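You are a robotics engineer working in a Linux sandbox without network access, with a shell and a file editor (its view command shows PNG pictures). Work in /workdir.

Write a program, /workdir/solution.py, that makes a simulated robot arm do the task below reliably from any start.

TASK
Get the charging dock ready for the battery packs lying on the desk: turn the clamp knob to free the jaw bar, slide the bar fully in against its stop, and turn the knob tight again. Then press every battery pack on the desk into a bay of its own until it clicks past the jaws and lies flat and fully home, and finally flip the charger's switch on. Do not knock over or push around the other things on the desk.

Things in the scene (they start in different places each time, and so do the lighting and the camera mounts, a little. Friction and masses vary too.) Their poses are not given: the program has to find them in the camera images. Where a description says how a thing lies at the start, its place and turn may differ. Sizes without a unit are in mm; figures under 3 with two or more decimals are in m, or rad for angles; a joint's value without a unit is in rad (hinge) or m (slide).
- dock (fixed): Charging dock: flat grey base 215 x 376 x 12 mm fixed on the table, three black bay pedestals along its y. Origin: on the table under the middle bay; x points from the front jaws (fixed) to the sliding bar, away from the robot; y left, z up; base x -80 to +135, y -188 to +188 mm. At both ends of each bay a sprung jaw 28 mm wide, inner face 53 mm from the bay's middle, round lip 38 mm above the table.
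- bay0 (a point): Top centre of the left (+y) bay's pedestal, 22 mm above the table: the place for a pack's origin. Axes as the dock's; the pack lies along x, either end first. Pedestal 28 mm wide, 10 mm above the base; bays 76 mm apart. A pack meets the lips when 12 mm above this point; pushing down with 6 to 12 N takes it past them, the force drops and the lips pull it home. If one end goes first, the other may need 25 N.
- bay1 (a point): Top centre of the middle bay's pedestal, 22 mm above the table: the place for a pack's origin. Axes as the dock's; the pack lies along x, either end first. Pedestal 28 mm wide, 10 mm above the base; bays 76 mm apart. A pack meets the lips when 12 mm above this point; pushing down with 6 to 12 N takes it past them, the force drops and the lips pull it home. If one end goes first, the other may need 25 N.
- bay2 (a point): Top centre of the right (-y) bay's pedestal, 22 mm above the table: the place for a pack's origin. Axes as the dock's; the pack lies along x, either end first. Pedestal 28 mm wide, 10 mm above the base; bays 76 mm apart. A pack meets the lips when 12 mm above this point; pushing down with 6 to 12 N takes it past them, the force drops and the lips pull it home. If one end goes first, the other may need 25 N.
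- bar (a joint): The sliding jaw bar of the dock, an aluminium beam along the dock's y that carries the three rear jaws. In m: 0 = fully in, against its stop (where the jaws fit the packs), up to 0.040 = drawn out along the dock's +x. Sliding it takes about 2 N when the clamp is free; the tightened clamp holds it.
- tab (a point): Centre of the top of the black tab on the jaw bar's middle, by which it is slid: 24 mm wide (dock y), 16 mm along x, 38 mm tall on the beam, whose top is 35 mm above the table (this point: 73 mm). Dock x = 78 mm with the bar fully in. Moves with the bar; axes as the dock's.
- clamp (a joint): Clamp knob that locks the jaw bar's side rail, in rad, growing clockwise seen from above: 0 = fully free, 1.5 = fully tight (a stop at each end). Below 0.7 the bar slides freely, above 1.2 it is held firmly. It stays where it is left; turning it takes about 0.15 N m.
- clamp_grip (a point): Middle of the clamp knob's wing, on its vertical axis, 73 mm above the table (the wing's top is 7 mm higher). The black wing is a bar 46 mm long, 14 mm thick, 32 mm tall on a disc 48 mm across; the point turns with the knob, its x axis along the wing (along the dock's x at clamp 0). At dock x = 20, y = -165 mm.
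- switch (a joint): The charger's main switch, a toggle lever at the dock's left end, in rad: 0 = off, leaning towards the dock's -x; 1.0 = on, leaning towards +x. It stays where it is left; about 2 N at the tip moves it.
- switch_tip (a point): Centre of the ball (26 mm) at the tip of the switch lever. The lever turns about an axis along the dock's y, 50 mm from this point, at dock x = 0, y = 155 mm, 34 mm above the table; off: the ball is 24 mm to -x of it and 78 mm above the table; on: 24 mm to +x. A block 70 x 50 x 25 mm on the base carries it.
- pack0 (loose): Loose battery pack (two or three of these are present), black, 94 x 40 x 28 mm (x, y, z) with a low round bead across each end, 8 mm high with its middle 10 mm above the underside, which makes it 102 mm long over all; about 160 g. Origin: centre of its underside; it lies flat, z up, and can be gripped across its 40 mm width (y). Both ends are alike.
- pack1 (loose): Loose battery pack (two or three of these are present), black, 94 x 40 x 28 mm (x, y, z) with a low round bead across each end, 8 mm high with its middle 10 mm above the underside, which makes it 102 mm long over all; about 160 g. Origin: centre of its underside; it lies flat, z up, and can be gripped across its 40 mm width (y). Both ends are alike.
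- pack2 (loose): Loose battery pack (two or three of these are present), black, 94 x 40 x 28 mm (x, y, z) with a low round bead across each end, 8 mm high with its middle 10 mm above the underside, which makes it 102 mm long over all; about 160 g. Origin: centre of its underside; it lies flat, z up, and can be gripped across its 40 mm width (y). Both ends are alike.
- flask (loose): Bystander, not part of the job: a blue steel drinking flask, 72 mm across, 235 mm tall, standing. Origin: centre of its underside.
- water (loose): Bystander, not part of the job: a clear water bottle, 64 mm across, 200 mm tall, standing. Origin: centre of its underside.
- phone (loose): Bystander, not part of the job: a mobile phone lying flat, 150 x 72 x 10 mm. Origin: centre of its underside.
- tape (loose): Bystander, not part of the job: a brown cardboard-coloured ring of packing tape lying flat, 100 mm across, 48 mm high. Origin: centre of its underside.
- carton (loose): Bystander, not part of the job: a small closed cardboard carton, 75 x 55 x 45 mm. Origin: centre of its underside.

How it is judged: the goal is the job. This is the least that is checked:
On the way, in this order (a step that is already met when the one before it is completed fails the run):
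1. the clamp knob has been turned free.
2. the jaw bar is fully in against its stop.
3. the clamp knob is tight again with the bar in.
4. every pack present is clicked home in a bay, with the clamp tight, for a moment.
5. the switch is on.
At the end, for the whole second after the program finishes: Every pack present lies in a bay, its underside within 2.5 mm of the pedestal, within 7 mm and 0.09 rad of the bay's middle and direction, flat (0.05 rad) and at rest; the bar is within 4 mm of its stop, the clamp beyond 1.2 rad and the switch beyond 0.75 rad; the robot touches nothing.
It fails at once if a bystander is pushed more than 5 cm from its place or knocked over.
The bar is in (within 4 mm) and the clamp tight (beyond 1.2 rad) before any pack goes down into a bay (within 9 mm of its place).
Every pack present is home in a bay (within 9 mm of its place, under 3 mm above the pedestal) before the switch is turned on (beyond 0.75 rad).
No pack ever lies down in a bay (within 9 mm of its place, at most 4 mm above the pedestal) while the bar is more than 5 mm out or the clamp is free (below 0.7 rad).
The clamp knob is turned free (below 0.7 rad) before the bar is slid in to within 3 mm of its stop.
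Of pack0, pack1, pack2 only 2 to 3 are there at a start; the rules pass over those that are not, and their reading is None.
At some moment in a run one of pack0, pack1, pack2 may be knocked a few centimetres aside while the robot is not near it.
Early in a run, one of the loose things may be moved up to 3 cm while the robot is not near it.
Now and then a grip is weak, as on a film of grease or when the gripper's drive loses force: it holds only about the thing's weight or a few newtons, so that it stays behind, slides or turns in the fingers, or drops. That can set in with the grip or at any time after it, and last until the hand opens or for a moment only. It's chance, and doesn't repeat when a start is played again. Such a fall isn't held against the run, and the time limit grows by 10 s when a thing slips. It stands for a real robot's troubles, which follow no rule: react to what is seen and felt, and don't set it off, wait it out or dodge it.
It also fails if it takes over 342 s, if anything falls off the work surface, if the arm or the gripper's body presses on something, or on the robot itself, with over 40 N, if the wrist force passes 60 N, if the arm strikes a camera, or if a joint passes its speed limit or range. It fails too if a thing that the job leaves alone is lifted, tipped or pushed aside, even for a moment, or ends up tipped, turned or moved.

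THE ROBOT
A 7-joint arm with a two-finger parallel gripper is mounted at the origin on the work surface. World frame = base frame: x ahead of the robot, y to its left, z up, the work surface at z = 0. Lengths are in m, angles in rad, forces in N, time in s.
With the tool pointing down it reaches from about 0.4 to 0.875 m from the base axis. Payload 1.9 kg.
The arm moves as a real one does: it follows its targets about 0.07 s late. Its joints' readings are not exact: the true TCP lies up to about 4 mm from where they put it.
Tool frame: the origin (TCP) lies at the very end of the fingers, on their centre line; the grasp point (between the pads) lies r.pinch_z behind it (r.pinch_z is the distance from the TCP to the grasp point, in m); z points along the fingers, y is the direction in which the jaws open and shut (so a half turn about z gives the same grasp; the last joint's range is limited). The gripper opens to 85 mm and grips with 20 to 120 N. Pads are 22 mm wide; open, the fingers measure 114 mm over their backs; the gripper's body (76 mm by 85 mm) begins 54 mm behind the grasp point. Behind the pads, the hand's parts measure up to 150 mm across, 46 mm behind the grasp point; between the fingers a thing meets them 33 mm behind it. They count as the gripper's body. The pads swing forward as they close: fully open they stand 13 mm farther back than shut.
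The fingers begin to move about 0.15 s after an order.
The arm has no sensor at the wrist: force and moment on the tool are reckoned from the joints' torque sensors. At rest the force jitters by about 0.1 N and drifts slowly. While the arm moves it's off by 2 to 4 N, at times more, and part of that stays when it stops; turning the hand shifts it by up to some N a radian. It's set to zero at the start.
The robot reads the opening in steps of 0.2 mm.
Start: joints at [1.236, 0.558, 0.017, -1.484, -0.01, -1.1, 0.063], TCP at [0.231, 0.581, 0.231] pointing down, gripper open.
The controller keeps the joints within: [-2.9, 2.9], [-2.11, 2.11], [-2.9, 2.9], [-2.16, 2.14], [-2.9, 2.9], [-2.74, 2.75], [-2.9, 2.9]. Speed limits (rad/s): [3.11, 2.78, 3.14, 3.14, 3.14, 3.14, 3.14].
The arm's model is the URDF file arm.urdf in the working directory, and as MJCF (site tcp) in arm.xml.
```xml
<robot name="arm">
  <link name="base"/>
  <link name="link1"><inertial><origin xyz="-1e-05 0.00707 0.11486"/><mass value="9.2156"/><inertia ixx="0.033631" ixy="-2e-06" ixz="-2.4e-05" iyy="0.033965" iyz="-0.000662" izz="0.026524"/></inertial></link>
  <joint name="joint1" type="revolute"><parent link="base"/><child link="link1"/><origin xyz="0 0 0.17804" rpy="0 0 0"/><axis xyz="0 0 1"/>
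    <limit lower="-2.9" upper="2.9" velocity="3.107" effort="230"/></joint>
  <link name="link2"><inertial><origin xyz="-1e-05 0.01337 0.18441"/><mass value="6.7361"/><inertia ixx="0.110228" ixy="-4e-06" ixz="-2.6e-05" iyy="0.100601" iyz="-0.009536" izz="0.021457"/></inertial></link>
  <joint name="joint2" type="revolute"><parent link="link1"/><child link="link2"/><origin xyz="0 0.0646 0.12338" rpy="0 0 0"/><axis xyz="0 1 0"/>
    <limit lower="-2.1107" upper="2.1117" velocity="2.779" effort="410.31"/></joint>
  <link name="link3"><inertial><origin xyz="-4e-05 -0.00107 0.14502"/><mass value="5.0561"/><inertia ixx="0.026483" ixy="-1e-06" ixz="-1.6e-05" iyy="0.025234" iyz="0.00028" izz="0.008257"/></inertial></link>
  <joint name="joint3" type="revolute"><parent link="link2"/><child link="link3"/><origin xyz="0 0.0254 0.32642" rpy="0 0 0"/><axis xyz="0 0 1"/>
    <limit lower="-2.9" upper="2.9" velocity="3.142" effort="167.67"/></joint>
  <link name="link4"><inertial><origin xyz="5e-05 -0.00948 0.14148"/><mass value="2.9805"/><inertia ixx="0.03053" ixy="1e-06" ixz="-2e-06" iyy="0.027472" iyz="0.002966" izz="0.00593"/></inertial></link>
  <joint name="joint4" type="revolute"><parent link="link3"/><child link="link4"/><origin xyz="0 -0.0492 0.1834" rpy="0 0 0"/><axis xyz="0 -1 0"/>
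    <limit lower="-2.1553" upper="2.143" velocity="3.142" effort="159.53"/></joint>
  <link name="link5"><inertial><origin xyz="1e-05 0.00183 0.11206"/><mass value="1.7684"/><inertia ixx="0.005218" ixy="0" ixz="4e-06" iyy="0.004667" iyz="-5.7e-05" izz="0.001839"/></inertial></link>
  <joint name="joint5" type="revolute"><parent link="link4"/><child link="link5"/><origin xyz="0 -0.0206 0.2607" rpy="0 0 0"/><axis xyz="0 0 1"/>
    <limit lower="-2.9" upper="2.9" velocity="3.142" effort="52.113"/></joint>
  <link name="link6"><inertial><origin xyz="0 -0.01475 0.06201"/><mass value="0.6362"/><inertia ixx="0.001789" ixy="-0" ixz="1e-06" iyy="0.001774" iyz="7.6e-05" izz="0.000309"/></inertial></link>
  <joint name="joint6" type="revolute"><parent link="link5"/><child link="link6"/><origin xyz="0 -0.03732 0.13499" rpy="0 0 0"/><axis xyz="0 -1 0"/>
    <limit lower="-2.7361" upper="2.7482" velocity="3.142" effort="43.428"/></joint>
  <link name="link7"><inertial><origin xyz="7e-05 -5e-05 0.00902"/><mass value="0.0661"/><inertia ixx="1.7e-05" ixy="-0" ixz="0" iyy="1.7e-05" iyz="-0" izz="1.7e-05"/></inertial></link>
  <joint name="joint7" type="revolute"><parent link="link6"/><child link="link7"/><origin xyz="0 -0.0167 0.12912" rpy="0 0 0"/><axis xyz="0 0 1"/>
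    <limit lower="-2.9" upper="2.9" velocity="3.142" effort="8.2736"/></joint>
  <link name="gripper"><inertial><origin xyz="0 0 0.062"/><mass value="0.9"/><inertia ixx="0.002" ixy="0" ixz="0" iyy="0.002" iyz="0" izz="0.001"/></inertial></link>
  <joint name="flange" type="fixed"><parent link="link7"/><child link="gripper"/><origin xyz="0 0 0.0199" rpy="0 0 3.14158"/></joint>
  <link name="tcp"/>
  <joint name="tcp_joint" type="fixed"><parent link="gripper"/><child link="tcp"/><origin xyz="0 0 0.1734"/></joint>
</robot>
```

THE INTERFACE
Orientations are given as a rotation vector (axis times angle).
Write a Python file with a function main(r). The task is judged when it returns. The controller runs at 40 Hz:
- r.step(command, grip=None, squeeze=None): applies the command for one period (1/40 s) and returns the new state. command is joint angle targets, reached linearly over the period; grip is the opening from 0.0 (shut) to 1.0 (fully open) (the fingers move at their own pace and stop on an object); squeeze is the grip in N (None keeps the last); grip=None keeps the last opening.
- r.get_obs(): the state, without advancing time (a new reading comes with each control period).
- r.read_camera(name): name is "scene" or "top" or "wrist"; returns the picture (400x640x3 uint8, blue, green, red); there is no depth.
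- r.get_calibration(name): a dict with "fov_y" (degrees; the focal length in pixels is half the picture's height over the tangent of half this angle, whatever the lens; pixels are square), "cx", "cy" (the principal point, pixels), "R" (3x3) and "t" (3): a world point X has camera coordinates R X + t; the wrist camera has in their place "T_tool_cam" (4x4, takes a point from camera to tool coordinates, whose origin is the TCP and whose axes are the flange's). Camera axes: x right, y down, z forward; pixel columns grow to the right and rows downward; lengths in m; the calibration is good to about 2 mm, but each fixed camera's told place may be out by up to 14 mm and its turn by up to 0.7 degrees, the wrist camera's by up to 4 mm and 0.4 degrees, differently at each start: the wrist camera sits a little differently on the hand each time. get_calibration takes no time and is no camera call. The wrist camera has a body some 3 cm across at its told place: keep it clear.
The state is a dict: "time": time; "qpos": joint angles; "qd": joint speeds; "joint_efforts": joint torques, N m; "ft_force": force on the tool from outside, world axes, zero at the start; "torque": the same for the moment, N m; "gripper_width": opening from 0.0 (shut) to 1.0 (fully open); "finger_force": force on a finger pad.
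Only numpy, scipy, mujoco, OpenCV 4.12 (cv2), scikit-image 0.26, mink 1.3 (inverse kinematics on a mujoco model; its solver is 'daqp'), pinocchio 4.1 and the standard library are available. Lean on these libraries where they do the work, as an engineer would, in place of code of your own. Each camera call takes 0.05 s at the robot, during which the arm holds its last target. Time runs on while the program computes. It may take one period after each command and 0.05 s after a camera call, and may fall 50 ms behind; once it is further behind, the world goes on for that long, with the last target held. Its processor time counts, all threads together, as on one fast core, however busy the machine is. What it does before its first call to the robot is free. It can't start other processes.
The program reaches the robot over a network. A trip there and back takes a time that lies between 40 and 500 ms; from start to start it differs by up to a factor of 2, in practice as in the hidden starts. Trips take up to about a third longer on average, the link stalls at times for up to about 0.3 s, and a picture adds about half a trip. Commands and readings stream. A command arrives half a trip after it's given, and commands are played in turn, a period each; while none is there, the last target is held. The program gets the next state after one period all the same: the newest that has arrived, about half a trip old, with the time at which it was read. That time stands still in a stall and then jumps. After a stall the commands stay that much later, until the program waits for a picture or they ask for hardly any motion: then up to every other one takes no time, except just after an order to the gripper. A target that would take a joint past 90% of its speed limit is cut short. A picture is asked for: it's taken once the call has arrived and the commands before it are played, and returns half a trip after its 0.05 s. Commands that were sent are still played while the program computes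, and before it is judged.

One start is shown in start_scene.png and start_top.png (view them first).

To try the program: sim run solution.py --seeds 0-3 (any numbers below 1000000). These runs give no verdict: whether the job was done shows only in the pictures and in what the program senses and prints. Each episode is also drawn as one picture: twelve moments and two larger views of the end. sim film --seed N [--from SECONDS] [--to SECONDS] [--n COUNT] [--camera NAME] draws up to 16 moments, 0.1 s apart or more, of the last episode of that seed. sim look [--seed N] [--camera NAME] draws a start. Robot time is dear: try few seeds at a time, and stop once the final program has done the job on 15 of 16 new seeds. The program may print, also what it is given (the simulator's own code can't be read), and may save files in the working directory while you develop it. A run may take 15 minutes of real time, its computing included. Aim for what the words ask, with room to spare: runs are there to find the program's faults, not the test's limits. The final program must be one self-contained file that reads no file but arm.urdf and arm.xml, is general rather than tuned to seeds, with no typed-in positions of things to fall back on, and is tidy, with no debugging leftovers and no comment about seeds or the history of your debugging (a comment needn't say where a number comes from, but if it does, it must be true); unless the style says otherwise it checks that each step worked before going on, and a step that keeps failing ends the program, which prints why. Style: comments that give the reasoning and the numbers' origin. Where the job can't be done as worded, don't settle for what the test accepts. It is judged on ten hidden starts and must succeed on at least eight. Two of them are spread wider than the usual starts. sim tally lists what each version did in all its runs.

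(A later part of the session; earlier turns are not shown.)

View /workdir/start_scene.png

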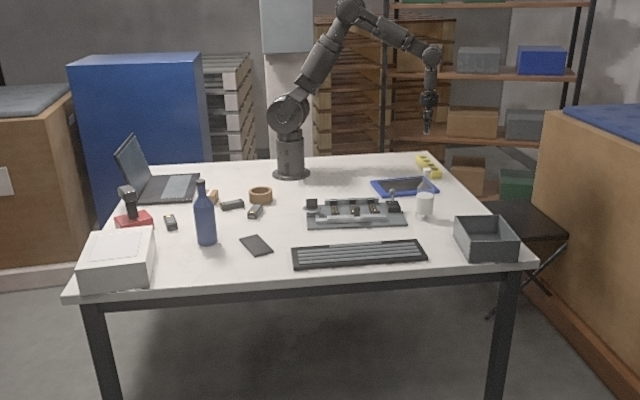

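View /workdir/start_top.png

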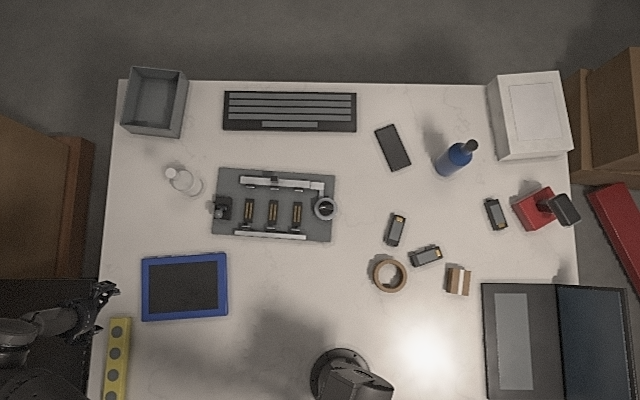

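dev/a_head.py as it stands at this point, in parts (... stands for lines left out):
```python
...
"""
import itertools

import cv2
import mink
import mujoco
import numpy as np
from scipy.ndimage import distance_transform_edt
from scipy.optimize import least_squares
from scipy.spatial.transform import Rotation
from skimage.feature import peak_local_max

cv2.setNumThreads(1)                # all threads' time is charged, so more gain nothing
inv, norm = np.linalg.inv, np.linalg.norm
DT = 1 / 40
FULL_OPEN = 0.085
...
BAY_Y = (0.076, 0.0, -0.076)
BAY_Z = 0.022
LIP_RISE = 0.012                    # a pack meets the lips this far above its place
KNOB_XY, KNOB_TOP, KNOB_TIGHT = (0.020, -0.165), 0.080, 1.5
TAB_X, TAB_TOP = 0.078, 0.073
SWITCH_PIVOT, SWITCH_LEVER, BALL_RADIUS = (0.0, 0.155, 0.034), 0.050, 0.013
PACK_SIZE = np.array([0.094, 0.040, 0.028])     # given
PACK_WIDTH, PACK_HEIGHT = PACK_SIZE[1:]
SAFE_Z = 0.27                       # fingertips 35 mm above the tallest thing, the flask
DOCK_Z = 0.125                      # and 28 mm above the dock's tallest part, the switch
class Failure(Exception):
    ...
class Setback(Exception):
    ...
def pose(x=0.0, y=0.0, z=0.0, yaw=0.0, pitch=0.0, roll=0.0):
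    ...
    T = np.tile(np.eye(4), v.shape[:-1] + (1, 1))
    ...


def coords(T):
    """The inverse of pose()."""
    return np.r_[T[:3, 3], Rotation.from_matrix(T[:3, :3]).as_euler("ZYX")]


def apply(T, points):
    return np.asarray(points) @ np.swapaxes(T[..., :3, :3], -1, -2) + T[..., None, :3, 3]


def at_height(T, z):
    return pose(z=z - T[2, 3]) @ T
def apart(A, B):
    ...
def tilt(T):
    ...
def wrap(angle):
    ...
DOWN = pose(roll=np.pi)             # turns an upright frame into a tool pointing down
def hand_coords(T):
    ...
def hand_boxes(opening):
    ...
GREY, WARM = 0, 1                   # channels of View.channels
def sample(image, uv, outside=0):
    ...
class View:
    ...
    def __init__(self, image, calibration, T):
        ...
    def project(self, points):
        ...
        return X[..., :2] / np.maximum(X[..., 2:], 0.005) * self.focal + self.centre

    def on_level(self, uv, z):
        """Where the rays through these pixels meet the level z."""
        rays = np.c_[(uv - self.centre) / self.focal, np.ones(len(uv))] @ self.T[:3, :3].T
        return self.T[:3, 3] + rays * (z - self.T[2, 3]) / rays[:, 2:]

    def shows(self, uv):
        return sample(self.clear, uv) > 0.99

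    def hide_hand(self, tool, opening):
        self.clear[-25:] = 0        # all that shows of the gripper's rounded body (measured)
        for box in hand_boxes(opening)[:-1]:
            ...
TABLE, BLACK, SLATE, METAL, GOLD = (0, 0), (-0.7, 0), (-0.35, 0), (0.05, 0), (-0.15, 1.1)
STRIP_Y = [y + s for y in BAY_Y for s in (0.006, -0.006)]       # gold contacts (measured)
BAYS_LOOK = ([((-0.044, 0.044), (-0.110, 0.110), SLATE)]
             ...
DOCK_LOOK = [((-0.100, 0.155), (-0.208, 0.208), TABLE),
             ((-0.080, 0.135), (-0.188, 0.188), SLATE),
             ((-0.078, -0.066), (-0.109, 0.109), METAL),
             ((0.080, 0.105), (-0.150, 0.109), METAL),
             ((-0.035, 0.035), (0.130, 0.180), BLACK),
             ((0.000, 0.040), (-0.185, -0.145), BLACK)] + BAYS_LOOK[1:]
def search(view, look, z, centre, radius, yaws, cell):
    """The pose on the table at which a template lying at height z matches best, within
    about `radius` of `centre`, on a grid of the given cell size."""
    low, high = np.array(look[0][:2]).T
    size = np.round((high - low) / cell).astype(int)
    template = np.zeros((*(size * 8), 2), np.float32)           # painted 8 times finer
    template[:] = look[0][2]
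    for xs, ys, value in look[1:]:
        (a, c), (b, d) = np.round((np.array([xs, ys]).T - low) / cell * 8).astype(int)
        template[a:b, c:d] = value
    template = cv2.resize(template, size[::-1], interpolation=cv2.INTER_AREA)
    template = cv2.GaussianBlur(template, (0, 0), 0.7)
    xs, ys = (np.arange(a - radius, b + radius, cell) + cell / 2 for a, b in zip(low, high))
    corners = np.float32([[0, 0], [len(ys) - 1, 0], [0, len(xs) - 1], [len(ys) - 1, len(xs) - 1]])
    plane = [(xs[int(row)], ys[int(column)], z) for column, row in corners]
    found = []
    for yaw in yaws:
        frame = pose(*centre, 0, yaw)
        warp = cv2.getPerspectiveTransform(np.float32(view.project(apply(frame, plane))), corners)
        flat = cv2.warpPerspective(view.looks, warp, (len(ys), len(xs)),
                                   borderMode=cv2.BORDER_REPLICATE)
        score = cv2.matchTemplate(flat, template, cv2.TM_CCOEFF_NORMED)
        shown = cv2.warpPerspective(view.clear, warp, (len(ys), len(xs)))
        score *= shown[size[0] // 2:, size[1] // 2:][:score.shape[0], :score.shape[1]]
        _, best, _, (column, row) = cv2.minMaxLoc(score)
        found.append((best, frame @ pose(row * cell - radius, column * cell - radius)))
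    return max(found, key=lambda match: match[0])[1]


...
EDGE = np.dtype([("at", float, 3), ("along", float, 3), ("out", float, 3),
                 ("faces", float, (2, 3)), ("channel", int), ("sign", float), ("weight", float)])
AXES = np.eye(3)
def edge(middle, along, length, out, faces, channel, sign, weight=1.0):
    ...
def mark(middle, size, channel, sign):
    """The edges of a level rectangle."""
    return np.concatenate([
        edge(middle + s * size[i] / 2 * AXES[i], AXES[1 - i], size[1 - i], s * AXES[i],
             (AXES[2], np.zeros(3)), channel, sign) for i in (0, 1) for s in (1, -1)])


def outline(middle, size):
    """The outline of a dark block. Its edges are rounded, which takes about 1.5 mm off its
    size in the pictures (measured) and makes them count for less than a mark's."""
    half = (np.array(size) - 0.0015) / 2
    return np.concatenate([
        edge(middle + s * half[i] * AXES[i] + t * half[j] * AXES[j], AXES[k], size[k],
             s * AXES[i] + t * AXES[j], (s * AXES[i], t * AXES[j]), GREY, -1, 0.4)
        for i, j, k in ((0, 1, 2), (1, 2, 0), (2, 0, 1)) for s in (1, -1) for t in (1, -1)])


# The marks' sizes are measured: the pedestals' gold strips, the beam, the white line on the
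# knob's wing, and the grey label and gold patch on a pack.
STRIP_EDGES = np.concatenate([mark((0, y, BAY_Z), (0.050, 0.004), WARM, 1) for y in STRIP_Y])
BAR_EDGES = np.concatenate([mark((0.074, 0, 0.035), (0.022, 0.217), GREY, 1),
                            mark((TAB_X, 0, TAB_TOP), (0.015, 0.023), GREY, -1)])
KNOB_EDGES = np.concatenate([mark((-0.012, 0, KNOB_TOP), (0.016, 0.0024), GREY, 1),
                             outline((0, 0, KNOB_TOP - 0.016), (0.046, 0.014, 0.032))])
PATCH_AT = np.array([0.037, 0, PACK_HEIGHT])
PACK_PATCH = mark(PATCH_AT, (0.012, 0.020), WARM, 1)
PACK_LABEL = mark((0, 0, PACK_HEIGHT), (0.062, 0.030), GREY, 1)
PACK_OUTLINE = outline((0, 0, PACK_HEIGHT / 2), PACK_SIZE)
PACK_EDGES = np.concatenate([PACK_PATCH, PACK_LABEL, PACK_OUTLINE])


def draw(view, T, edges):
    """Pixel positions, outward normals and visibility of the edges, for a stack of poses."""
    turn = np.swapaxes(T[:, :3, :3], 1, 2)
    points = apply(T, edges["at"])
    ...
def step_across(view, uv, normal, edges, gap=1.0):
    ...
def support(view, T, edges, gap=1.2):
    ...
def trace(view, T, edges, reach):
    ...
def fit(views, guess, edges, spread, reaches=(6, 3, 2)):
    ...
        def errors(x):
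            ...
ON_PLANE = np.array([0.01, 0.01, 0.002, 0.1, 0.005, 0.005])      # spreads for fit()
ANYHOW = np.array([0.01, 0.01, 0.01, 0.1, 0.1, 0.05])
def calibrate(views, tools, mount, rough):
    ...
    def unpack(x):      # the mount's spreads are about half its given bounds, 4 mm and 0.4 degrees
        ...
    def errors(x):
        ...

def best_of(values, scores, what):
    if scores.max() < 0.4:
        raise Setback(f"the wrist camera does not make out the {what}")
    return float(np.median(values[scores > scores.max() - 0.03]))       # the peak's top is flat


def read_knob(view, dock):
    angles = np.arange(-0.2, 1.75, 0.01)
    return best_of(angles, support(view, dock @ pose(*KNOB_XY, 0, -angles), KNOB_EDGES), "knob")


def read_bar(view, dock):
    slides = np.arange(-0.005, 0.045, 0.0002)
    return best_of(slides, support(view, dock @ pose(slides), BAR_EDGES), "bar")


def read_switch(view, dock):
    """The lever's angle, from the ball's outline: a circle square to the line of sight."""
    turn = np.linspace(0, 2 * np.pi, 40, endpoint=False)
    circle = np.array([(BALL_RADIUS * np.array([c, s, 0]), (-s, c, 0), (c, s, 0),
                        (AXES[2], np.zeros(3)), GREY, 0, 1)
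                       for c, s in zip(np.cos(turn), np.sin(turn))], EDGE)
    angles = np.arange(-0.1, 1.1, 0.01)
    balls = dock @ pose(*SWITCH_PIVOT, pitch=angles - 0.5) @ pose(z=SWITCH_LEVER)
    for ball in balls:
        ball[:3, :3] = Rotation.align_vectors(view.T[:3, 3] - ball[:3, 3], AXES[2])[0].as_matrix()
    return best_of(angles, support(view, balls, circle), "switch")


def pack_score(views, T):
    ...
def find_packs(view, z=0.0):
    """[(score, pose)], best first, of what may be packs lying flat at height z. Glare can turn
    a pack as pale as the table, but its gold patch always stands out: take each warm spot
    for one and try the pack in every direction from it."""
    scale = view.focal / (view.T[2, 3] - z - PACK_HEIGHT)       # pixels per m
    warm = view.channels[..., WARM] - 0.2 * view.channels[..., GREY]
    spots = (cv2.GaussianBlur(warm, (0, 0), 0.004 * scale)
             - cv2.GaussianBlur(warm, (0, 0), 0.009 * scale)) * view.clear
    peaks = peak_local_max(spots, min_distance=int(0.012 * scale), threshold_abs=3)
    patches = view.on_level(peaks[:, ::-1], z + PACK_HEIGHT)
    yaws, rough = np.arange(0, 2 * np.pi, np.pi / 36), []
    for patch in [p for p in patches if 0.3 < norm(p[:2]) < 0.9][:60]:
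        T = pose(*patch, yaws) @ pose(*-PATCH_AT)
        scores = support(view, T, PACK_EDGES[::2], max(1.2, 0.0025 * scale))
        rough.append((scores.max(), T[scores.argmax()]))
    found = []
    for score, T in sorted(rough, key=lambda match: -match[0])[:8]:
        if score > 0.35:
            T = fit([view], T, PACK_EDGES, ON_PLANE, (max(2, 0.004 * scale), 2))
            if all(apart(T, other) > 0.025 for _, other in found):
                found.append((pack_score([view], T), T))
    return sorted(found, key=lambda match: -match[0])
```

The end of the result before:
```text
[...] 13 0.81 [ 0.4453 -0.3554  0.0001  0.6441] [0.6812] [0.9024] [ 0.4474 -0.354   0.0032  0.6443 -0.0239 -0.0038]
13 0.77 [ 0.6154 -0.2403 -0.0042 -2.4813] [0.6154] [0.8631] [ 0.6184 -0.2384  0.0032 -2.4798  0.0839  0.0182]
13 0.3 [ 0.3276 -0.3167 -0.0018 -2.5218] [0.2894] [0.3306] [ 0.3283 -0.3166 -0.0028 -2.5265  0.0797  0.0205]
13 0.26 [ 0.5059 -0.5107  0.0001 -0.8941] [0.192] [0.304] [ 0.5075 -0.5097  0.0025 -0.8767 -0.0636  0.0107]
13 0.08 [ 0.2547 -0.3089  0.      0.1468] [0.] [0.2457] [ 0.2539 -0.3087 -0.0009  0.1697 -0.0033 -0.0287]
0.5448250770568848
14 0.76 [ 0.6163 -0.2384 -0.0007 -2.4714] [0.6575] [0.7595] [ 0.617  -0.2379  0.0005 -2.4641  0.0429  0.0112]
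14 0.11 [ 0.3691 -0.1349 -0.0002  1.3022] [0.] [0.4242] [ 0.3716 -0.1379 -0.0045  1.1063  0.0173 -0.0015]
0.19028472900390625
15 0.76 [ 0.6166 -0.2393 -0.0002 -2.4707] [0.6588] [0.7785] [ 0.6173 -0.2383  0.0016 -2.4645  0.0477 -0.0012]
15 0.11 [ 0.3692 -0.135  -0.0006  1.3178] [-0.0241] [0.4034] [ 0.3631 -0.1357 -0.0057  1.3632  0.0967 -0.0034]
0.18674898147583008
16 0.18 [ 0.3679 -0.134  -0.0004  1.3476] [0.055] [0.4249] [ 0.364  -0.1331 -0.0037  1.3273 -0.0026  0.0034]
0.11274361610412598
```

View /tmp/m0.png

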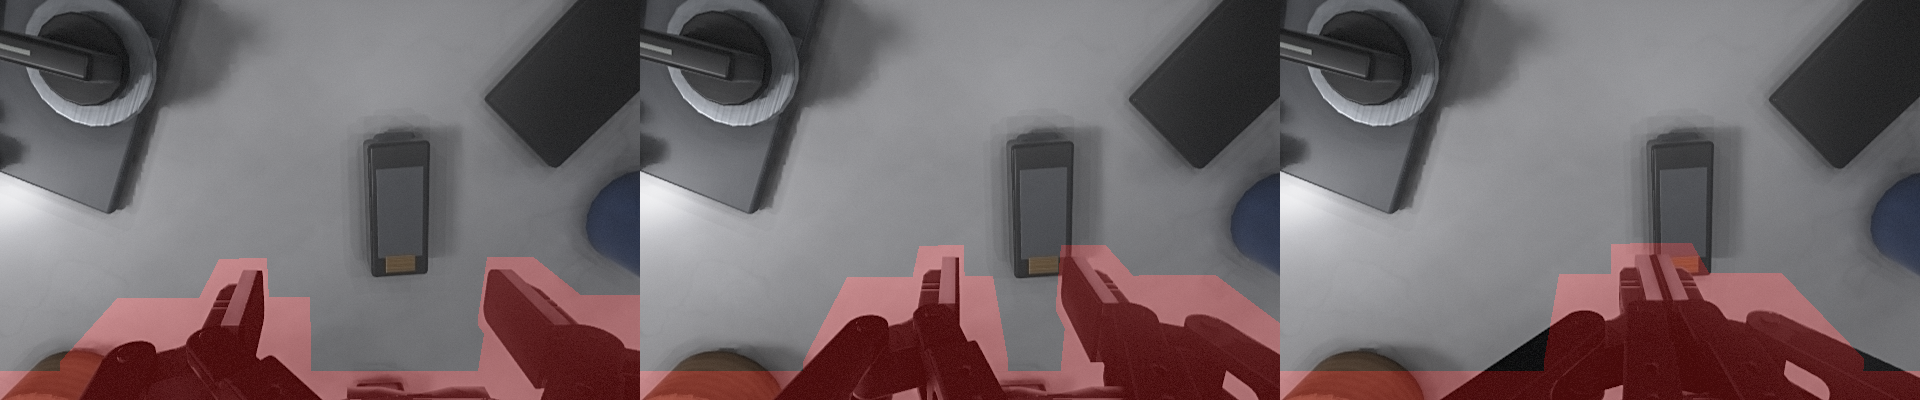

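```bash
cd /workdir; python - <<'E'
s=open('dev/a_head.py').read()
s=s.replace("from scipy.ndimage import distance_transform_edt","from scipy.ndimage import map_coordinates")
s=s.replace('''    def shows(self''','''    def flatten(self, image, frame, xs, ys, **border):
        """An image of this view redrawn on the frame's xy plane: a row per x, a column per y."""
        corners = [(column, row) for column in (0, len(ys) - 1) for row in (0, len(xs) - 1)]
        uv = self.project(apply(frame, [(xs[row], ys[column], 0) for column, row in corners]))
        warp = cv2.getPerspectiveTransform(np.float32(uv), np.float32(corners))
        return cv2.warpPerspective(image, warp, (len(ys), len(xs)), **border)

    def shows(self''')
a=s.index("    corners = np.float32([[0, 0]"); b=s.index("        score *= shown")
s=s[:a]+'''    found = []
    for yaw in yaws:
        frame = pose(*centre, z, yaw)
        flat = view.flatten(view.looks, frame, xs, ys, borderMode=cv2.BORDER_REPLICATE)
        score = cv2.matchTemplate(flat, template, cv2.TM_CCOEFF_NORMED)
        shown = view.flatten(view.clear, frame, xs, ys)
'''+s[b:]
s=s.replace("column * cell - radius)))","column * cell - radius, -z)))")
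s=s.replace('''def outline(middle''','''def circle(z, radius, sign):
    """The edge of a level disc."""
    turn = np.linspace(0, 2 * np.pi, 32, endpoint=False)
    return np.array([((radius * c, radius * s, z), (-s, c, 0), (c, s, 0), (AXES[2], np.zeros(3)),
                      GREY, sign, 1) for c, s in zip(np.cos(turn), np.sin(turn))], EDGE)


def outline(middle''')
s=s.replace('''                             outline((0, 0, KNOB_TOP - 0.016), (0.046, 0.014, 0.032))])''','''                             mark((0, 0, KNOB_TOP), (0.044, 0.012), GREY, 0),
                             circle(KNOB_TOP - 0.032, 0.024, -1)])
BALL_EDGES = circle(0, BALL_RADIUS, 0)''')
a=s.index('''    turn = np.linspace(0, 2 * np.pi, 40'''); b=s.index("    angles = np.arange(-0.1, 1.1")
s=s[:a]+s[b:]; s=s.replace("balls, circle)","balls, BALL_EDGES)")
a=s.index('def read_knob'); b=s.index('def read_bar')
s=s[:a]+'''def read_knob(view, dock):
    """The clamp's angle, and the knob's axis as a frame with the dock's directions."""
    near = np.linspace(-0.002, 0.002, 5)
    x, y, angle = grid(near + KNOB_XY[0], near + KNOB_XY[1], np.arange(-0.1, 1.65, 0.05))
    tries = dock @ pose(x, y, 0, -angle)
    knob = fit([view], tries[support(view, tries, KNOB_EDGES, 2).argmax()], KNOB_EDGES,
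               np.array([0.002, 0.002, 1e-5, 0.1, 1e-5, 1e-5]), (3, 2))
    if support(view, knob, KNOB_EDGES)[0] < 0.45:
        raise Setback("the wrist camera does not make out the knob")
    x, y, _, yaw = coords(inv(dock) @ knob)[:4]
    return -yaw, dock @ pose(x, y)


'''+s[b:]
s=s.replace('''def apply(T''','''def grid(*axes):
    """Every combination of the axes' values, as one flat array per axis."""
    return [a.ravel() for a in np.meshgrid(*axes)]


def apply(T''')
s=s.replace('''(0.062, 0.030), GREY, 1)
''','''(0.062, 0.030), GREY, 1)
PACK_LABEL = PACK_LABEL[PACK_LABEL["out"][:, 0] <= 0]           # the patch covers its +x edge
''')
open('dev/a_head.py','w').write(s)
E
cat > dev/b_tail.py <<'E'
# ---------------------------------------------------------------- what is in the way

class Desk:
    """A height map of the desk, and how far points are from the things on it."""

    CELL = 0.0025
    XS, YS = np.arange(0.15, 1.0, CELL), np.arange(-0.8, 0.8, CELL)

    def __init__(self):
        self.coloured = np.zeros((len(self.XS), len(self.YS)), np.float32)
        self.levels = self.gaps = None

    def observe(self, view):
        """Map the coloured bystanders. A cell is taken if a column standing on it has the
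        colour all the way up in the picture, which leaves the footprint of a thing seen
        aslant. The phone is too low to matter; the clear bottle is not mapped."""
        hue, saturation, value = cv2.split(cv2.cvtColor(cv2.blur(view.image, (3, 3)),
                                                        cv2.COLOR_BGR2HSV))
        least = (0.025 * view.focal / view.T[2, 3]) ** 2        # gold patches are smaller
        heights = np.zeros_like(self.coloured)
        for hues, column, height in (
                ((hue > 6) & (hue < 24), (0.005, 0.040), 0.048),        # brown: tape and carton
                ((hue < 6) | (hue > 170), (0.0, 0.025), 0.170),         # red: a scanner's stand
                ((hue > 100) & (hue < 128), (0.015, 0.120), 0.235)):    # blue: the flask
            mask = np.uint8(hues & (saturation > 70) & (value > 30) & (view.clear > 0))
            mask = cv2.morphologyEx(mask, cv2.MORPH_OPEN, np.ones((3, 3)))
            solid = 1 - view.clear                              # what is hidden may be there
            for blob in cv2.findContours(mask, cv2.RETR_EXTERNAL, cv2.CHAIN_APPROX_SIMPLE)[0]:
                if cv2.contourArea(blob) > least:               # the hull fills in highlights
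                    cv2.fillPoly(solid, [cv2.convexHull(blob) if height > 0.1 else blob], 1)
            taken = np.min([view.flatten(solid, pose(z=z), self.XS, self.YS, borderValue=1)
                            for z in np.linspace(*column, 5)], 0) > 0.5
            heights[taken] = height
        seen = np.min([view.flatten(view.clear, pose(z=z), self.XS, self.YS)
                       for z in (0, 0.005, 0.015)], 0) > 0.99
        self.coloured[seen] = heights[seen]

    def lay_out(self, dock, packs):
        """Add the dock and these packs, and work out the distances."""
        heights = self.coloured.copy()
        blocks = [(dock, (-0.080, 0.135), (-0.188, 0.188), 0.012),          # base
                  (dock, (-0.078, -0.047), (-0.110, 0.110), 0.042),         # front jaws
                  (dock, (0.047, 0.085), (-0.160, 0.110), 0.042),           # bar
                  (dock, (0.070, 0.086), (-0.012, 0.012), KNOB_TOP),        # tab
                  (dock, (-0.015, 0.055), (-0.200, -0.130), 0.048),         # knob's discs
                  (dock, (0.011, 0.029), (-0.188, -0.142), KNOB_TOP),       # its wing, tight
                  (dock, (-0.035, 0.035), (0.130, 0.180), 0.048),           # switch block
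                  (dock, (-0.037, 0.005), (0.142, 0.168), 0.091)]           # its lever, off
        blocks += [(dock, (-0.038, 0.038), (y - 0.014, y + 0.014), BAY_Z) for y in BAY_Y]
        solids = [(apply(T, list(itertools.product(xs, ys, [0]))), z) for T, xs, ys, z in blocks]
        solids += [(p, np.round(p[:, 2].max(), 2)) for p in (apply(T, PACK_HULL) for T in packs)]
        for points, z in solids:
            cells = np.int32(np.round(self.cells(points)[:, ::-1]))
            patch = cv2.fillConvexPoly(np.zeros_like(heights), cv2.convexHull(cells), float(z))
            heights = np.maximum(heights, patch)
        self.levels = np.unique(heights)[1:]
        self.gaps = np.ones((len(self.levels) + 1, *heights.shape), np.float32)
        for gaps, level in zip(self.gaps, self.levels):
            outside, inside = (cv2.distanceTransform(np.uint8(m), cv2.DIST_L2, 5)
                               for m in (heights < level, heights >= level))
            # Tall things topple, and their place is the least sure: keep 10 mm more from them.
            gaps[:] = (outside - inside) * self.CELL - (0.010 if level > 0.1 else 0)

    def cells(self, points):
        return (points[..., :2] - (self.XS[0], self.YS[0])) / self.CELL

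    def clearance(self, points):
        """Level distance from each point to the nearest thing that reaches within 4 mm of
        its height (the arm's given error); negative inside."""
        layer = np.searchsorted(self.levels, points[..., 2] - 0.004)
        return map_coordinates(self.gaps, [layer, *np.moveaxis(self.cells(points), -1, 0)],
                               order=1, mode="nearest")


def box_points(xs, ys, zs):
    """Points round a box's lower and upper rim, at most 25 mm apart."""
    along = [np.linspace(a, b, int((b - a) / 0.025) + 2) for a, b in (xs, ys)]
    return np.array([p for p in itertools.product(*along, zs) if p[0] in xs or p[1] in ys])


PACK_HULL = box_points((-0.051, 0.051), (-0.020, 0.020), (0, PACK_HEIGHT))


def hand_points(opening, mount):
    """The outside of the gripper, the wrist above it and the camera, in the tool frame."""
    boxes = hand_boxes(opening) + [tuple((c - 0.022, c + 0.022) for c in mount[:3, 3]),
                                   ((-0.04, 0.04), (-0.04, 0.04), (-0.23, -0.17))]
    return np.concatenate([box_points(*box) for box in boxes])


def grasps(desk, pack, mount):
    """[(merit, tool pose, opening)] for a pack, best first. Best is upright over the middle
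    with 10 mm to spare at each pad. Where neighbours are close, that is traded for clearance:
    a narrower opening, a grip off the middle, the hand leaning along the pack."""
    half_turn, shift, lean = grid((0, np.pi), np.linspace(-0.03, 0.03, 7), np.linspace(-0.4, 0.4, 5))
    # The fingertips stop 10 mm above the underside: clear of the table, and of the phone.
    upright = pack @ pose(yaw=half_turn) @ pose(shift, 0, 0.010, 0, lean)
    tools = upright @ DOWN
    twist = np.abs(wrap(np.arctan2(tools[:, 1, 0], tools[:, 0, 0]) - np.arctan2(*pack[1::-1, 3])))
    slant = np.arccos(np.clip(upright[:, 2, 2], -1, 1))
    price = 0.15 * np.abs(shift) + 0.004 * np.abs(lean) + 0.005 * slant + 0.0003 * twist
    options = []
    for opening, extra in ((0.060, 0), (0.054, 0.0005), (0.048, 0.002)):
        room = desk.clearance(apply(tools, hand_points(opening, mount))).min(1)
        merit = np.minimum(room, 0.008) + np.minimum(room - 0.002, 0) - price - extra
        options += zip(merit, tools, itertools.repeat(opening))
    return sorted(options, key=lambda option: -option[0])


def route(desk, start, end, held, mount):
    """A level path, as rows of hand_coords, that carries a pack from above one tool pose to
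    above another. It is the best of a family of curves: clear of everything, then low and
    over bare table, so that a pack that slips hits nothing and lands the right way up."""
    a, b = hand_coords(start), hand_coords(end)
    load = apply(held, PACK_HULL)
    points = np.r_[load, hand_points(PACK_WIDTH, mount)]
    hang = max(T[2, 3] - apply(T, load)[:, 2].min() for T in (start, end))
    s = np.linspace(0, 1, 31)[:, None]
    options = []
    for height in (0.062, 0.100, 0.255):    # 12 to 20 mm over the seated packs, knob, flask
        for dx, dy, late in itertools.product((-0.24, -0.16, -0.08, 0, 0.1), (-0.1, 0, 0.1), (1, 3)):
            path = a + s ** late * (b - a)  # a late turn lets the hand get clear first
            path[:, :2] = a[:2] + s * (b - a)[:2] + 2 * s * (1 - s) * (dx, dy)
            path[:, 2] = height + hang
            if norm(path[:, :2], axis=1).min() < min(0.40, norm(a[:2]), norm(b[:2])) - 0.02:
                continue
            tools = pose(*path.T) @ DOWN
            room = desk.clearance(apply(tools, points)).min(1)
            below = desk.clearance(apply(tools, load) * (1, 1, 0)).min(1)
            steps = norm(np.diff(path[:, :2], axis=0), axis=1)
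            crowding = np.sum(np.clip(1 - room / 0.02, 0, None) ** 3)
            options.append((steps @ (1 + 2 * (below[1:] < 0.01)) + 10 * height + crowding, path))
        cost, path = min(options, key=lambda option: option[0])
        if cost < 10 * height + 1:
            break
    return path


# ---------------------------------------------------------------- the arm

class Arm:
    """Cartesian moves that stop on a bump, the gripper, and the cameras."""

    def __init__(self, r):
        self.r = r
        model = mujoco.MjModel.from_xml_path("arm.xml")
        self.joints = mink.Configuration(model)
        self.reach = mink.FrameTask("tcp", "site", 1.0, 0.3)
        # The spare joint stays near zero (elbow up) unless a limit calls for it.
        self.elbow_up = mink.PostureTask(model, [0, 0, 0.003, 0, 0, 0, 0])
        self.elbow_up.set_target(np.zeros(7))
        self.limits = [mink.ConfigurationLimit(model, min_distance_from_limits=0.04)]
        self.state = r.get_obs()
        self.q = np.array(self.state["qpos"])
        self.lens = r.get_calibration("wrist")
        self.mount = np.array(self.lens["T_tool_cam"])

    def fk(self, q):
        self.joints.update(np.asarray(q))
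        return self.joints.get_transform_frame_to_world("tcp", "site").as_matrix()

    @property
    def target(self):
        return self.fk(self.q)

    @property
    def tool(self):
        return self.fk(self.state["qpos"])

    @property
    def opening(self):
        return self.state["gripper_width"] * FULL_OPEN

    def solve(self, T, q):
        self.joints.update(q)
        self.reach.set_target(mink.SE3.from_matrix(T))
        for _ in range(12):
            step = mink.solve_ik(self.joints, [self.reach, self.elbow_up], 1.0, "daqp",
                                 damping=1e-5, limits=self.limits)
            self.joints.integrate_inplace(step, 1.0)
            error = norm(self.reach.compute_error(self.joints) * (1, 1, 1, 0.1, 0.1, 0.1))
            if error < 2e-5:
                break
        if error > 5e-4 or abs(self.joints.q[2]) > 0.9:
            raise Setback("a pose is out of reach")
        return self.joints.q

    def plan(self, path):
        """Joint angles and TCP positions along rows of hand_coords, every 10 mm or 0.1 rad."""
        knots = [hand_coords(self.target)]
        for row in path:
            n = int(norm((row - knots[-1]) * (100, 100, 100, 10, 10, 10))) + 1
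            knots += list(np.linspace(knots[-1], row, n + 1)[1:])
        qs = [self.q]
        for knot in knots[1:]:
            qs.append(self.solve(pose(*knot) @ DOWN, qs[-1]))
        return np.array(qs), np.array(knots)[:, :3]

    def can_reach(self, T):
        try:
            self.plan([hand_coords(T)])
        except Setback:
            return False
        return True

    def step(self, **gripper):
        self.state = self.r.step(self.q, **gripper)
        return np.array(self.state["ft_force"])

    def hold(self, seconds):
        """Stay put; returns the mean force."""
        return np.mean([self.step() for _ in range(round(seconds / DT))], 0)

    def settle(self, within=0.0015):
        """Wait until the readings show the arm at its target and still. Friction holds it a
        millimetre or so short for up to a second."""
        recent = []
        for _ in range(round(1.5 / DT)):
            self.step()
            recent.append(self.tool[:3, 3])
            if (len(recent) > 4 and norm(recent[-1] - recent[-5]) < 0.0002
                    and np.abs(self.q - self.state["qpos"]).max() < 0.004
                    and norm(recent[-1] - self.target[:3, 3]) < within):
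                return

    def follow(self, path, speed, stop, even=False):
        """Move along the path at this mean speed. If stop(change in force) says so, halt
        where the arm was when it felt that, and return True."""
        qs, points = self.plan(path)
        lengths = norm(np.diff(points, axis=0), axis=1)
        # A mean of 1 rad/s peaks at 1.9, two thirds of the lowest joint speed limit.
        times = np.r_[0, np.cumsum(np.maximum(lengths / speed, np.abs(np.diff(qs, axis=0)).max(1)))]
        duration = max(times[-1], 0.3, np.sqrt(5.8 * lengths.sum() / 1.2))      # 1.2 m/s^2 at most
        s = np.linspace(0, 1, int(duration / DT) + 2)[1:]
        rest = self.hold(0.075)
        for t in (s if even else s ** 3 * (10 - 15 * s + 6 * s * s)) * times[-1]:
            self.q = np.array([np.interp(t, times, joint) for joint in qs.T])
            if stop(self.step() - rest):
                back = np.array(self.state["qpos"])
                for self.q in np.linspace(self.q, back, int(np.abs(back - self.q).max() / DT) + 5):
                    self.step()
                return True
        return False

    def move(self, T, speed=0.25, limit=20):
        """A straight move. 20 N is well above the force reading's error on the move."""
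        if self.follow([hand_coords(T)], speed, lambda force: norm(force) > limit):
            raise Setback("the hand bumped into something")

    def rise(self, z, speed=0.25):
        if self.target[2, 3] < z - 0.001:
            self.move(at_height(self.target, z), speed, limit=45)

    def travel(self, T, z):
        """Up to at least z, across, and down to T."""
        self.rise(z)
        self.move(at_height(T, max(z, T[2, 3])))
        if T[2, 3] < z - 0.001:
            self.move(T)

    def press(self, T, speed, limit):
        """Creep towards T; True if something pushed back with `limit` on the way. The speeds
        used are a few mm/s, so the link's delay adds only a millimetre or two."""
        self.settle()
        way = T[:3, 3] - self.target[:3, 3]
        return self.follow([hand_coords(T)], speed, even=True,
                           stop=lambda force: -force @ way > limit * norm(way) or norm(force) > 38)

    def open(self, opening, wait=True):
        self.step(grip=opening / FULL_OPEN, squeeze=20)
        for _ in range(round(1.5 / DT) if wait else 0):
            self.step()
            if abs(self.opening - opening) < 0.0015:
                break

    def grip(self, width, squeeze):
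        """Close on a thing of this width."""
        self.step(grip=0.0, squeeze=squeeze)
        before, since = self.opening, self.state["time"] + 0.45     # link and fingers' delay
        for _ in range(round(2.5 / DT)):
            self.step()
            if abs(self.opening - before) > 0.0005:
                before, since = self.opening, self.state["time"]
            elif self.state["time"] > since + 0.2:
                break
        if abs(self.opening - width) > 0.004:
            raise Setback(f"the fingers closed to {self.opening * 1000:.0f} mm, not {width * 1000:.0f}")

    def look(self):
        """A wrist picture, taken at rest so that the joint readings tell where from."""
        self.settle()
        image = self.r.read_camera("wrist")
        self.state = self.r.get_obs()
        view = View(image, self.lens, self.tool @ self.mount)
        view.hide_hand(self.tool, self.opening)
        return view

    def look_from_top(self):
        lens = self.r.get_calibration("top")
        T = np.eye(4)
        T[:3, :3], T[:3, 3] = lens["R"], lens["t"]
        return View(self.r.read_camera("top"), lens, inv(T))


# ---------------------------------------------------------------- the job

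class Job:
    def __init__(self, r):
        self.arm = Arm(r)
        self.desk = Desk()
        self.dock = None
        self.loose = []             # poses of the packs not yet in a bay, as last seen
        self.filled = set()         # numbers of the bays that hold a pack

    def say(self, text):
        print(f"{self.arm.state['time']:6.1f} s  {text}")

    def attempt(self, what, action, tries=4):
        for _ in range(tries):
            try:
                return action()
            except Setback as setback:
                self.say(f"{what}: {setback}")
                self.let_go()
        raise Failure(f"{what} went wrong {tries} times")

    def let_go(self):
        """Open just enough to be free of whatever is held, and rise clear."""
        self.arm.open(min(self.arm.opening + 0.010, FULL_OPEN))
        self.arm.rise(DOCK_Z)

    def over_dock(self, T):
        """Go to a pose above the dock: low if the hand is over it already."""
        x, y = (inv(self.dock) @ self.arm.target)[:2, 3]
        self.arm.travel(T, DOCK_Z if -0.09 < x < 0.135 and abs(y) < 0.175 else SAFE_Z)

    def view_dock(self, x, y, z, yaw=0.0):
        self.over_dock(self.dock @ pose(x, y, z, yaw) @ DOWN)
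        return self.arm.look()

    def bay(self, number):
        return self.dock @ pose(0, BAY_Y[number], BAY_Z)

    def run(self):
        top = self.arm.look_from_top()
        self.desk.observe(top)
        # The dock's x points away from the robot, so a quarter turn each way covers it.
        self.dock = search(top, DOCK_LOOK, BAY_Z, (0.55, 0), 0.42, np.arange(-1.5, 1.51, 0.06), 0.005)
        self.attempt("measuring the dock", self.measure_dock)
        self.attempt("freeing the clamp", lambda: self.turn_knob(0.1))
        self.attempt("sliding the bar in", self.slide_bar)
        self.attempt("tightening the clamp", lambda: self.turn_knob(KNOB_TIGHT))
        self.attempt("finding the packs", lambda: self.survey(top))
        count = len(self.loose)
        while len(self.filled) < count:
            self.attempt("seating a pack", self.seat_a_pack)
        self.attempt("switching on", self.switch_on)
        self.arm.rise(SAFE_Z)
        self.say("done")

    def measure_dock(self):
        arm = self.arm
        arm.open(FULL_OPEN)
        views = [self.view_dock(0.01, 0, SAFE_Z)]
        yaws = coords(self.dock)[3] + np.arange(-0.1, 0.11, 0.02)
        self.dock = search(views[0], DOCK_LOOK, BAY_Z, self.dock[:2, 3], 0.06, yaws, 0.002)
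        # Views far apart fix the dock's direction, views turned both ways the camera's mount.
        # All keep the hand inside the dock's outline, away from whatever stands beside it.
        views += [self.view_dock(*place) for place in (
            (0, -0.03, 0.15, 1.5), (0, 0.08, 0.14, 0), (0, -0.12, 0.14, 0), (0, 0.03, 0.15, -1.5))]
        tools = [view.T @ inv(arm.mount) for view in views]
        dock, mount, error = calibrate(views, tools, arm.mount, self.dock)
        if error > 1.5:
            raise Setback(f"the views disagree by {error:.1f} pixels")
        self.dock, arm.mount = dock, mount
        self.say(f"dock at {coords(dock)[[0, 1, 3]].round(4)}, fit {error:.2f} px")

    def turn_knob(self, goal):
        arm = self.arm
        arm.open(0.060, wait=False)
        angle, axis = read_knob(self.view_dock(*KNOB_XY, DOCK_Z, goal - KNOB_TIGHT), self.dock)
        if abs(angle - goal) > 0.08:
            # The pads take the wing's upper 22 mm, 10 mm clear of its disc.
            start, end = (axis @ pose(z=KNOB_TOP - 0.022, yaw=-a) @ DOWN for a in (angle, goal))
            arm.open(0.036, wait=False)
            arm.move(at_height(start, DOCK_Z - 0.03))
            arm.move(start, 0.05, limit=12)
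            arm.settle(0.0006)
            arm.grip(0.014, 25)     # ample for 0.15 N m, and the fingers yield at the stop
            arm.move(end, limit=35)
            arm.hold(0.3)
            arm.open(0.060)
            arm.rise(DOCK_Z)
            angle, _ = read_knob(arm.look(), self.dock)
        if abs(angle - goal) > 0.12:
            raise Setback(f"the knob stands at {angle:.2f} rad")
        self.say(f"clamp at {angle:.2f} rad")

    def bar_position(self):
        return read_bar(self.view_dock(TAB_X - 0.02, 0, DOCK_Z), self.dock)

    def slide_bar(self):
        arm = self.arm
        out = self.bar_position()
        if out > 0.001:
            def on_tab(slide, z=TAB_TOP - 0.022):
                return self.dock @ pose(TAB_X + slide, 0, z) @ DOWN
            arm.open(0.044, wait=False)
            arm.move(on_tab(out, TAB_TOP + 0.015))
            arm.move(on_tab(out), 0.05, limit=12)
            arm.settle(0.0006)
            arm.grip(0.024, 20)
            arm.move(on_tab(min(out, 0.002)), 0.025)
            arm.press(on_tab(-0.004), 0.005, 10)
            arm.open(0.060)
            out = self.bar_position()
        if out > 0.0015:
            raise Setback(f"the bar is {out * 1000:.1f} mm out")
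        self.say(f"bar at {out * 1000:.1f} mm")

    def view_desk(self, xy, z=SAFE_Z):
        """Look down on a place, and bring the map and the list of loose packs up to date."""
        arm = self.arm
        bearing = np.arctan2(xy[1], xy[0])
        arm.rise(DOCK_Z)
        arm.travel(pose(yaw=bearing) @ pose(np.clip(norm(xy), 0.42, 0.78), 0, z) @ DOWN, SAFE_Z)
        view = arm.look()
        self.desk.observe(view)
        # True packs score about 0.8 in wrist pictures, other things under 0.4.
        found = [T for score, T in find_packs(view) if score > 0.5
                 and all(apart(T, self.bay(n)) > 0.035 for n in self.filled)]
        self.loose = found + [T for T in self.loose if all(apart(T, F) > 0.03 for F in found)
                              and not view.shows(view.project(apply(T, PACK_HULL))[None]).all()]
        return view

    def survey(self, top):
        """Find the packs: look where the top camera suggests, then all round, until the
        third is found or there is nowhere left."""
        self.arm.open(FULL_OPEN, wait=False)
        places = [T[:2, 3] for score, T in find_packs(top) if score > 0.56]
        places += [0.56 * np.array([np.cos(a), np.sin(a)]) for a in (-0.9, -0.35, 0.2, 0.75)]
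        for xy in places:
            if len(self.loose) < 3:
                self.view_desk(xy, 0.34)
        if len(self.loose) < 2:
            raise Setback("fewer than two packs are to be seen")
        self.say(f"{len(self.loose)} packs")

    def others(self, pack):
        return [T for T in self.loose if T is not pack] + [self.bay(n) for n in self.filled]

    def seat_a_pack(self):
        arm = self.arm
        pack = min(self.loose, key=lambda T: apart(T, self.dock))
        high = self.view_desk(pack[:2, 3])
        pack = min(self.loose, key=lambda T: apart(T, pack))
        others = self.others(pack)
        self.desk.lay_out(self.dock, others)
        merit, tool, opening = next(g for g in grasps(self.desk, pack, arm.mount) if arm.can_reach(g[1]))
        held = inv(tool) @ pack
        self.say(f"pack at {coords(pack).round(4)} merit {merit:.4f} {opening} held {coords(DOWN @ held).round(3)}")
        arm.open(opening, wait=False)
        arm.travel(pose(z=0.075) @ tool, SAFE_Z)
        near = arm.look()
        pack = fit([near], pack, PACK_EDGES, ON_PLANE)
        self.say(f"  near {coords(pack).round(4)} {pack_score([near], pack):.2f} free {coords(fit([high, near], pack, PACK_EDGES, ANYHOW)).round(4)}")
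        tool = pack @ inv(held)
        arm.move(pose(z=0.045) @ tool)
        arm.move(tool, 0.04, limit=10)
        arm.settle(0.0008)
        arm.grip(PACK_WIDTH, 70)
        self.in_hand(held)
        free = sorted(set(range(3)) - self.filled, key=lambda n: apart(self.bay(n), pack))
        number = free[:len(self.loose)][-1]
        bay = self.bay(number) @ pose(yaw=0 if held[0, 0] > 0 else np.pi)
        path = route(self.desk, tool, bay @ inv(held), held, arm.mount)
        arm.rise(path[0, 2], 0.08)
        self.in_hand(held)
        if arm.follow(path, 0.16, lambda force: norm(force) > 20 or arm.opening < 0.034):
            raise Failure("lost")
        arm.move(pose(z=0.026) @ bay @ inv(held))
        self.in_hand(held)
        arm.move(pose(z=0.021) @ bay @ inv(held))
        felt = arm.press(pose(z=-0.005) @ bay @ inv(held), 0.008, 24)
        arm.hold(0.3)
        self.say(f"  felt {felt} {coords(inv(bay) @ arm.tool @ held).round(4)}")
        arm.open(0.050)
        arm.rise(DOCK_Z)
        arm.open(FULL_OPEN, wait=False)
        views = [self.view_dock(0, BAY_Y[number] + dy, DOCK_Z) for dy in (0.03, -0.08)]
        seen = fit(views, bay, PACK_EDGES, ANYHOW)
        self.say(f"  seated {coords(inv(bay) @ seen).round(4)} {pack_score(views, seen):.2f}")
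        self.filled.add(number)
        self.loose = [T for T in self.loose if apart(T, pack) > 0.02]

    def in_hand(self, held):
        view = self.arm.look()
        T = fit([view], self.arm.tool @ held, PACK_EDGES, np.array([.005, .001, .005, .01, .1, .01]))
        self.say(f"  in hand {coords(inv(self.arm.tool @ held) @ T).round(4)} {support(view, T, PACK_EDGES)} {self.arm.opening:.4f} {self.arm.state['finger_force']:.0f}")

    def switch_on(self):
        """Push the ball over with the backs of the shut fingers. The hand has its narrow side
        outwards and leans in over the dock, since a bottle may stand just off this end."""
        arm = self.arm

        def at(x, z=0.067):
            return self.dock @ pose(x, SWITCH_PIVOT[1], z, -np.pi / 2, 0.17) @ DOWN
        arm.open(0.0, wait=False)
        self.over_dock(self.dock @ pose(0, 0.05, DOCK_Z, -np.pi / 2) @ DOWN)
        self.over_dock(at(-0.064, DOCK_Z))
        arm.move(at(-0.064), 0.06, limit=12)
        arm.move(at(-0.012), 0.035)
        arm.press(at(0.006), 0.008, 7)
        arm.move(at(-0.020))
        arm.rise(DOCK_Z)
        angle = read_switch(self.view_dock(-0.04, 0.10, 0.14, -0.3), self.dock)
        if angle < 0.9:
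            raise Setback(f"the switch stands at {angle:.2f} rad")
        self.say(f"switch at {angle:.2f} rad")


def main(r):
    job = Job(r)
    try:
        job.run()
    except Failure as failure:
        job.say(f"giving up: {failure}")
E
cat dev/a_head.py dev/b_tail.py > solution.py
cat > dev/rec.py <<'E'
# development wrapper: runs solution.py and records what it senses
import pickle, numpy as np, traceback, time
ns={}; exec(compile(open('solution.py').read(),'solution.py','exec'),ns)
np.set_printoptions(suppress=True,linewidth=170)
class Rec:
    def __init__(s,r): s.r=r; s.log=[]; s.pics=[]
    def __getattr__(s,n): return getattr(s.r,n)
    def step(s,q,**k):
        o=s.r.step(q,**k); s.log.append((np.array(q),k,o)); return o
    def read_camera(s,n):
        im=s.r.read_camera(n); s.pics.append((n,im,s.r.get_obs())); return im
def main(r):
    R=Rec(r); job=ns['Job'](R)
    try: job.run()
    except BaseException: print(traceback.format_exc()[-900:])
    name='dev/rec_%d.pkl'%(r.get_calibration('top')['cx']*1000%10000); print(name)
    pickle.dump(dict(log=R.log,pics=R.pics,cal={n:r.get_calibration(n) for n in('top','wrist')},dock=job.dock,mount=job.arm.mount),open(name,'wb'))
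E
time sim run dev/rec.py --seeds 1
```

```text
seed 1: ran (117.83 s, 1.86 s of it while the program computed)
  peaks (forces smoothed over 0.04 s; joint_speed as a share of its limit): {'wrist_N': 54.57, 'joint_speed': 0.58}
  printed:
      13.2 s  dock at [0.5431 0.1206 0.1764], fit 0.33 px
      22.4 s  clamp at 0.07 rad
      31.7 s  bar at 1.5 mm
      40.1 s  clamp at 1.46 rad
      44.0 s  4 packs
      46.1 s  pack at [ 0.6156 -0.2398 -0.0036 -2.4752 -0.0001 -0.0012] merit 0.0077 0.06 held [-0.    -0.    -0.01  -3.142  0.     0.   ]
      49.0 s    near [ 0.6161 -0.24   -0.0012 -2.4747  0.0062 -0.0012] 0.86 free [ 0.6163 -0.2395 -0.0008 -2.4747  0.0177 -0.0106]
      51.8 s    in hand [ 0.0006  0.0001 -0.0006  0.0052 -0.0055  0.001 ] [0.81878152] 0.0384 74
      53.1 s    in hand [ 0.0004  0.0001 -0.0004  0.0052 -0.0017  0.0011] [0.87331814] 0.0384 70
      57.7 s    in hand [ 0.0005  0.0001 -0.0004  0.0036 -0.0072  0.0002] [0.74062601] 0.0384 70
      62.2 s    felt True [-0.0001  0.0002 -0.0012  0.0014 -0.0002  0.0009]
      66.6 s    seated [-0.0018  0.0016  0.0012  0.007   0.0435  0.0682] 0.65
      70.2 s  pack at [ 0.4158 -0.3116 -0.0027  0.6452 -0.0004  0.0004] merit 0.0076 0.06 held [ 0.    0.   -0.01 -0.    0.   -0.  ]
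      73.2 s    near [ 0.4156 -0.3124 -0.0023  0.6441 -0.0002  0.0001] 0.81 free [ 0.4166 -0.3113 -0.0006  0.6457 -0.0311  0.0059]
      76.0 s    in hand [-0.0003  0.0002  0.0023 -0.0037  0.015  -0.0048] [0.82156423] 0.0385 72
      77.3 s    in hand [-0.0001  0.0001  0.0022 -0.0023  0.0107 -0.0036] [0.80506903] 0.0384 70
      81.7 s    in hand [-0.0004  0.0002  0.0022 -0.0046  0.016  -0.0022] [0.86794458] 0.0384 70
      86.3 s    felt False [-0.0006 -0.0002 -0.0023  0.0012  0.0017 -0.001 ]
      90.7 s    seated [ 0.0013 -0.0013 -0.0003  0.0023 -0.032  -0.0516] 0.60
      94.8 s  pack at [ 0.4683 -0.5061 -0.0024  0.537  -0.0003  0.0011] merit -0.0010 0.054 held [-0.024 -0.    -0.021 -0.    -0.4    0.   ]
      97.6 s    near [ 0.4678 -0.507  -0.0001  0.5369 -0.0032  0.001 ] 0.82 free [ 0.4687 -0.506   0.0008  0.5385 -0.0139  0.0116]
     100.3 s    in hand [ 0.0017  0.0008  0.0012 -0.004   0.0009  0.0004] [0.92463323] 0.0384 73
     102.1 s    in hand [ 0.0024  0.001   0.0016 -0.0042 -0.0026 -0.0003] [0.92923271] 0.0384 70
     107.4 s    in hand [ 0.0019  0.0008  0.0015 -0.0028  0.0016 -0.0001] [0.92755677] 0.0384 70
     111.9 s    felt True [-0.0003 -0.0007  0.0002 -0.0007  0.001  -0.0007]
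     116.4 s    seated [ 0.001  -0.002  -0.0002  0.002  -0.0343 -0.0525] 0.49
    Traceback (most recent call last):
      File "/workdir/dev/rec.py", line 14, in main
        try: job.run()
             ~~~~~~~^^
      File "solution.py", line 778, in run
        self.attempt("seating a pack", self.seat_a_pack)
        ~~~~~~~~~~~~^^^^^^^^^^^^^^^^^^^^^^^^^^^^^^^^^^^^
      File "solution.py", line 743, in attempt
        return action()
      File "solution.py", line 876, in seat_a_pack
        pack = min(self.loose, key=lambda T: apart(T, self.dock))
    ValueError: min() iterable argument is empty
    
    dev/rec_5035.pkl
seed 1 drawn, picture: /workdir/pics/film_3_1.png
1 run

real	3m29.485s
user	0m0.054s
sys	0m0.005s
```

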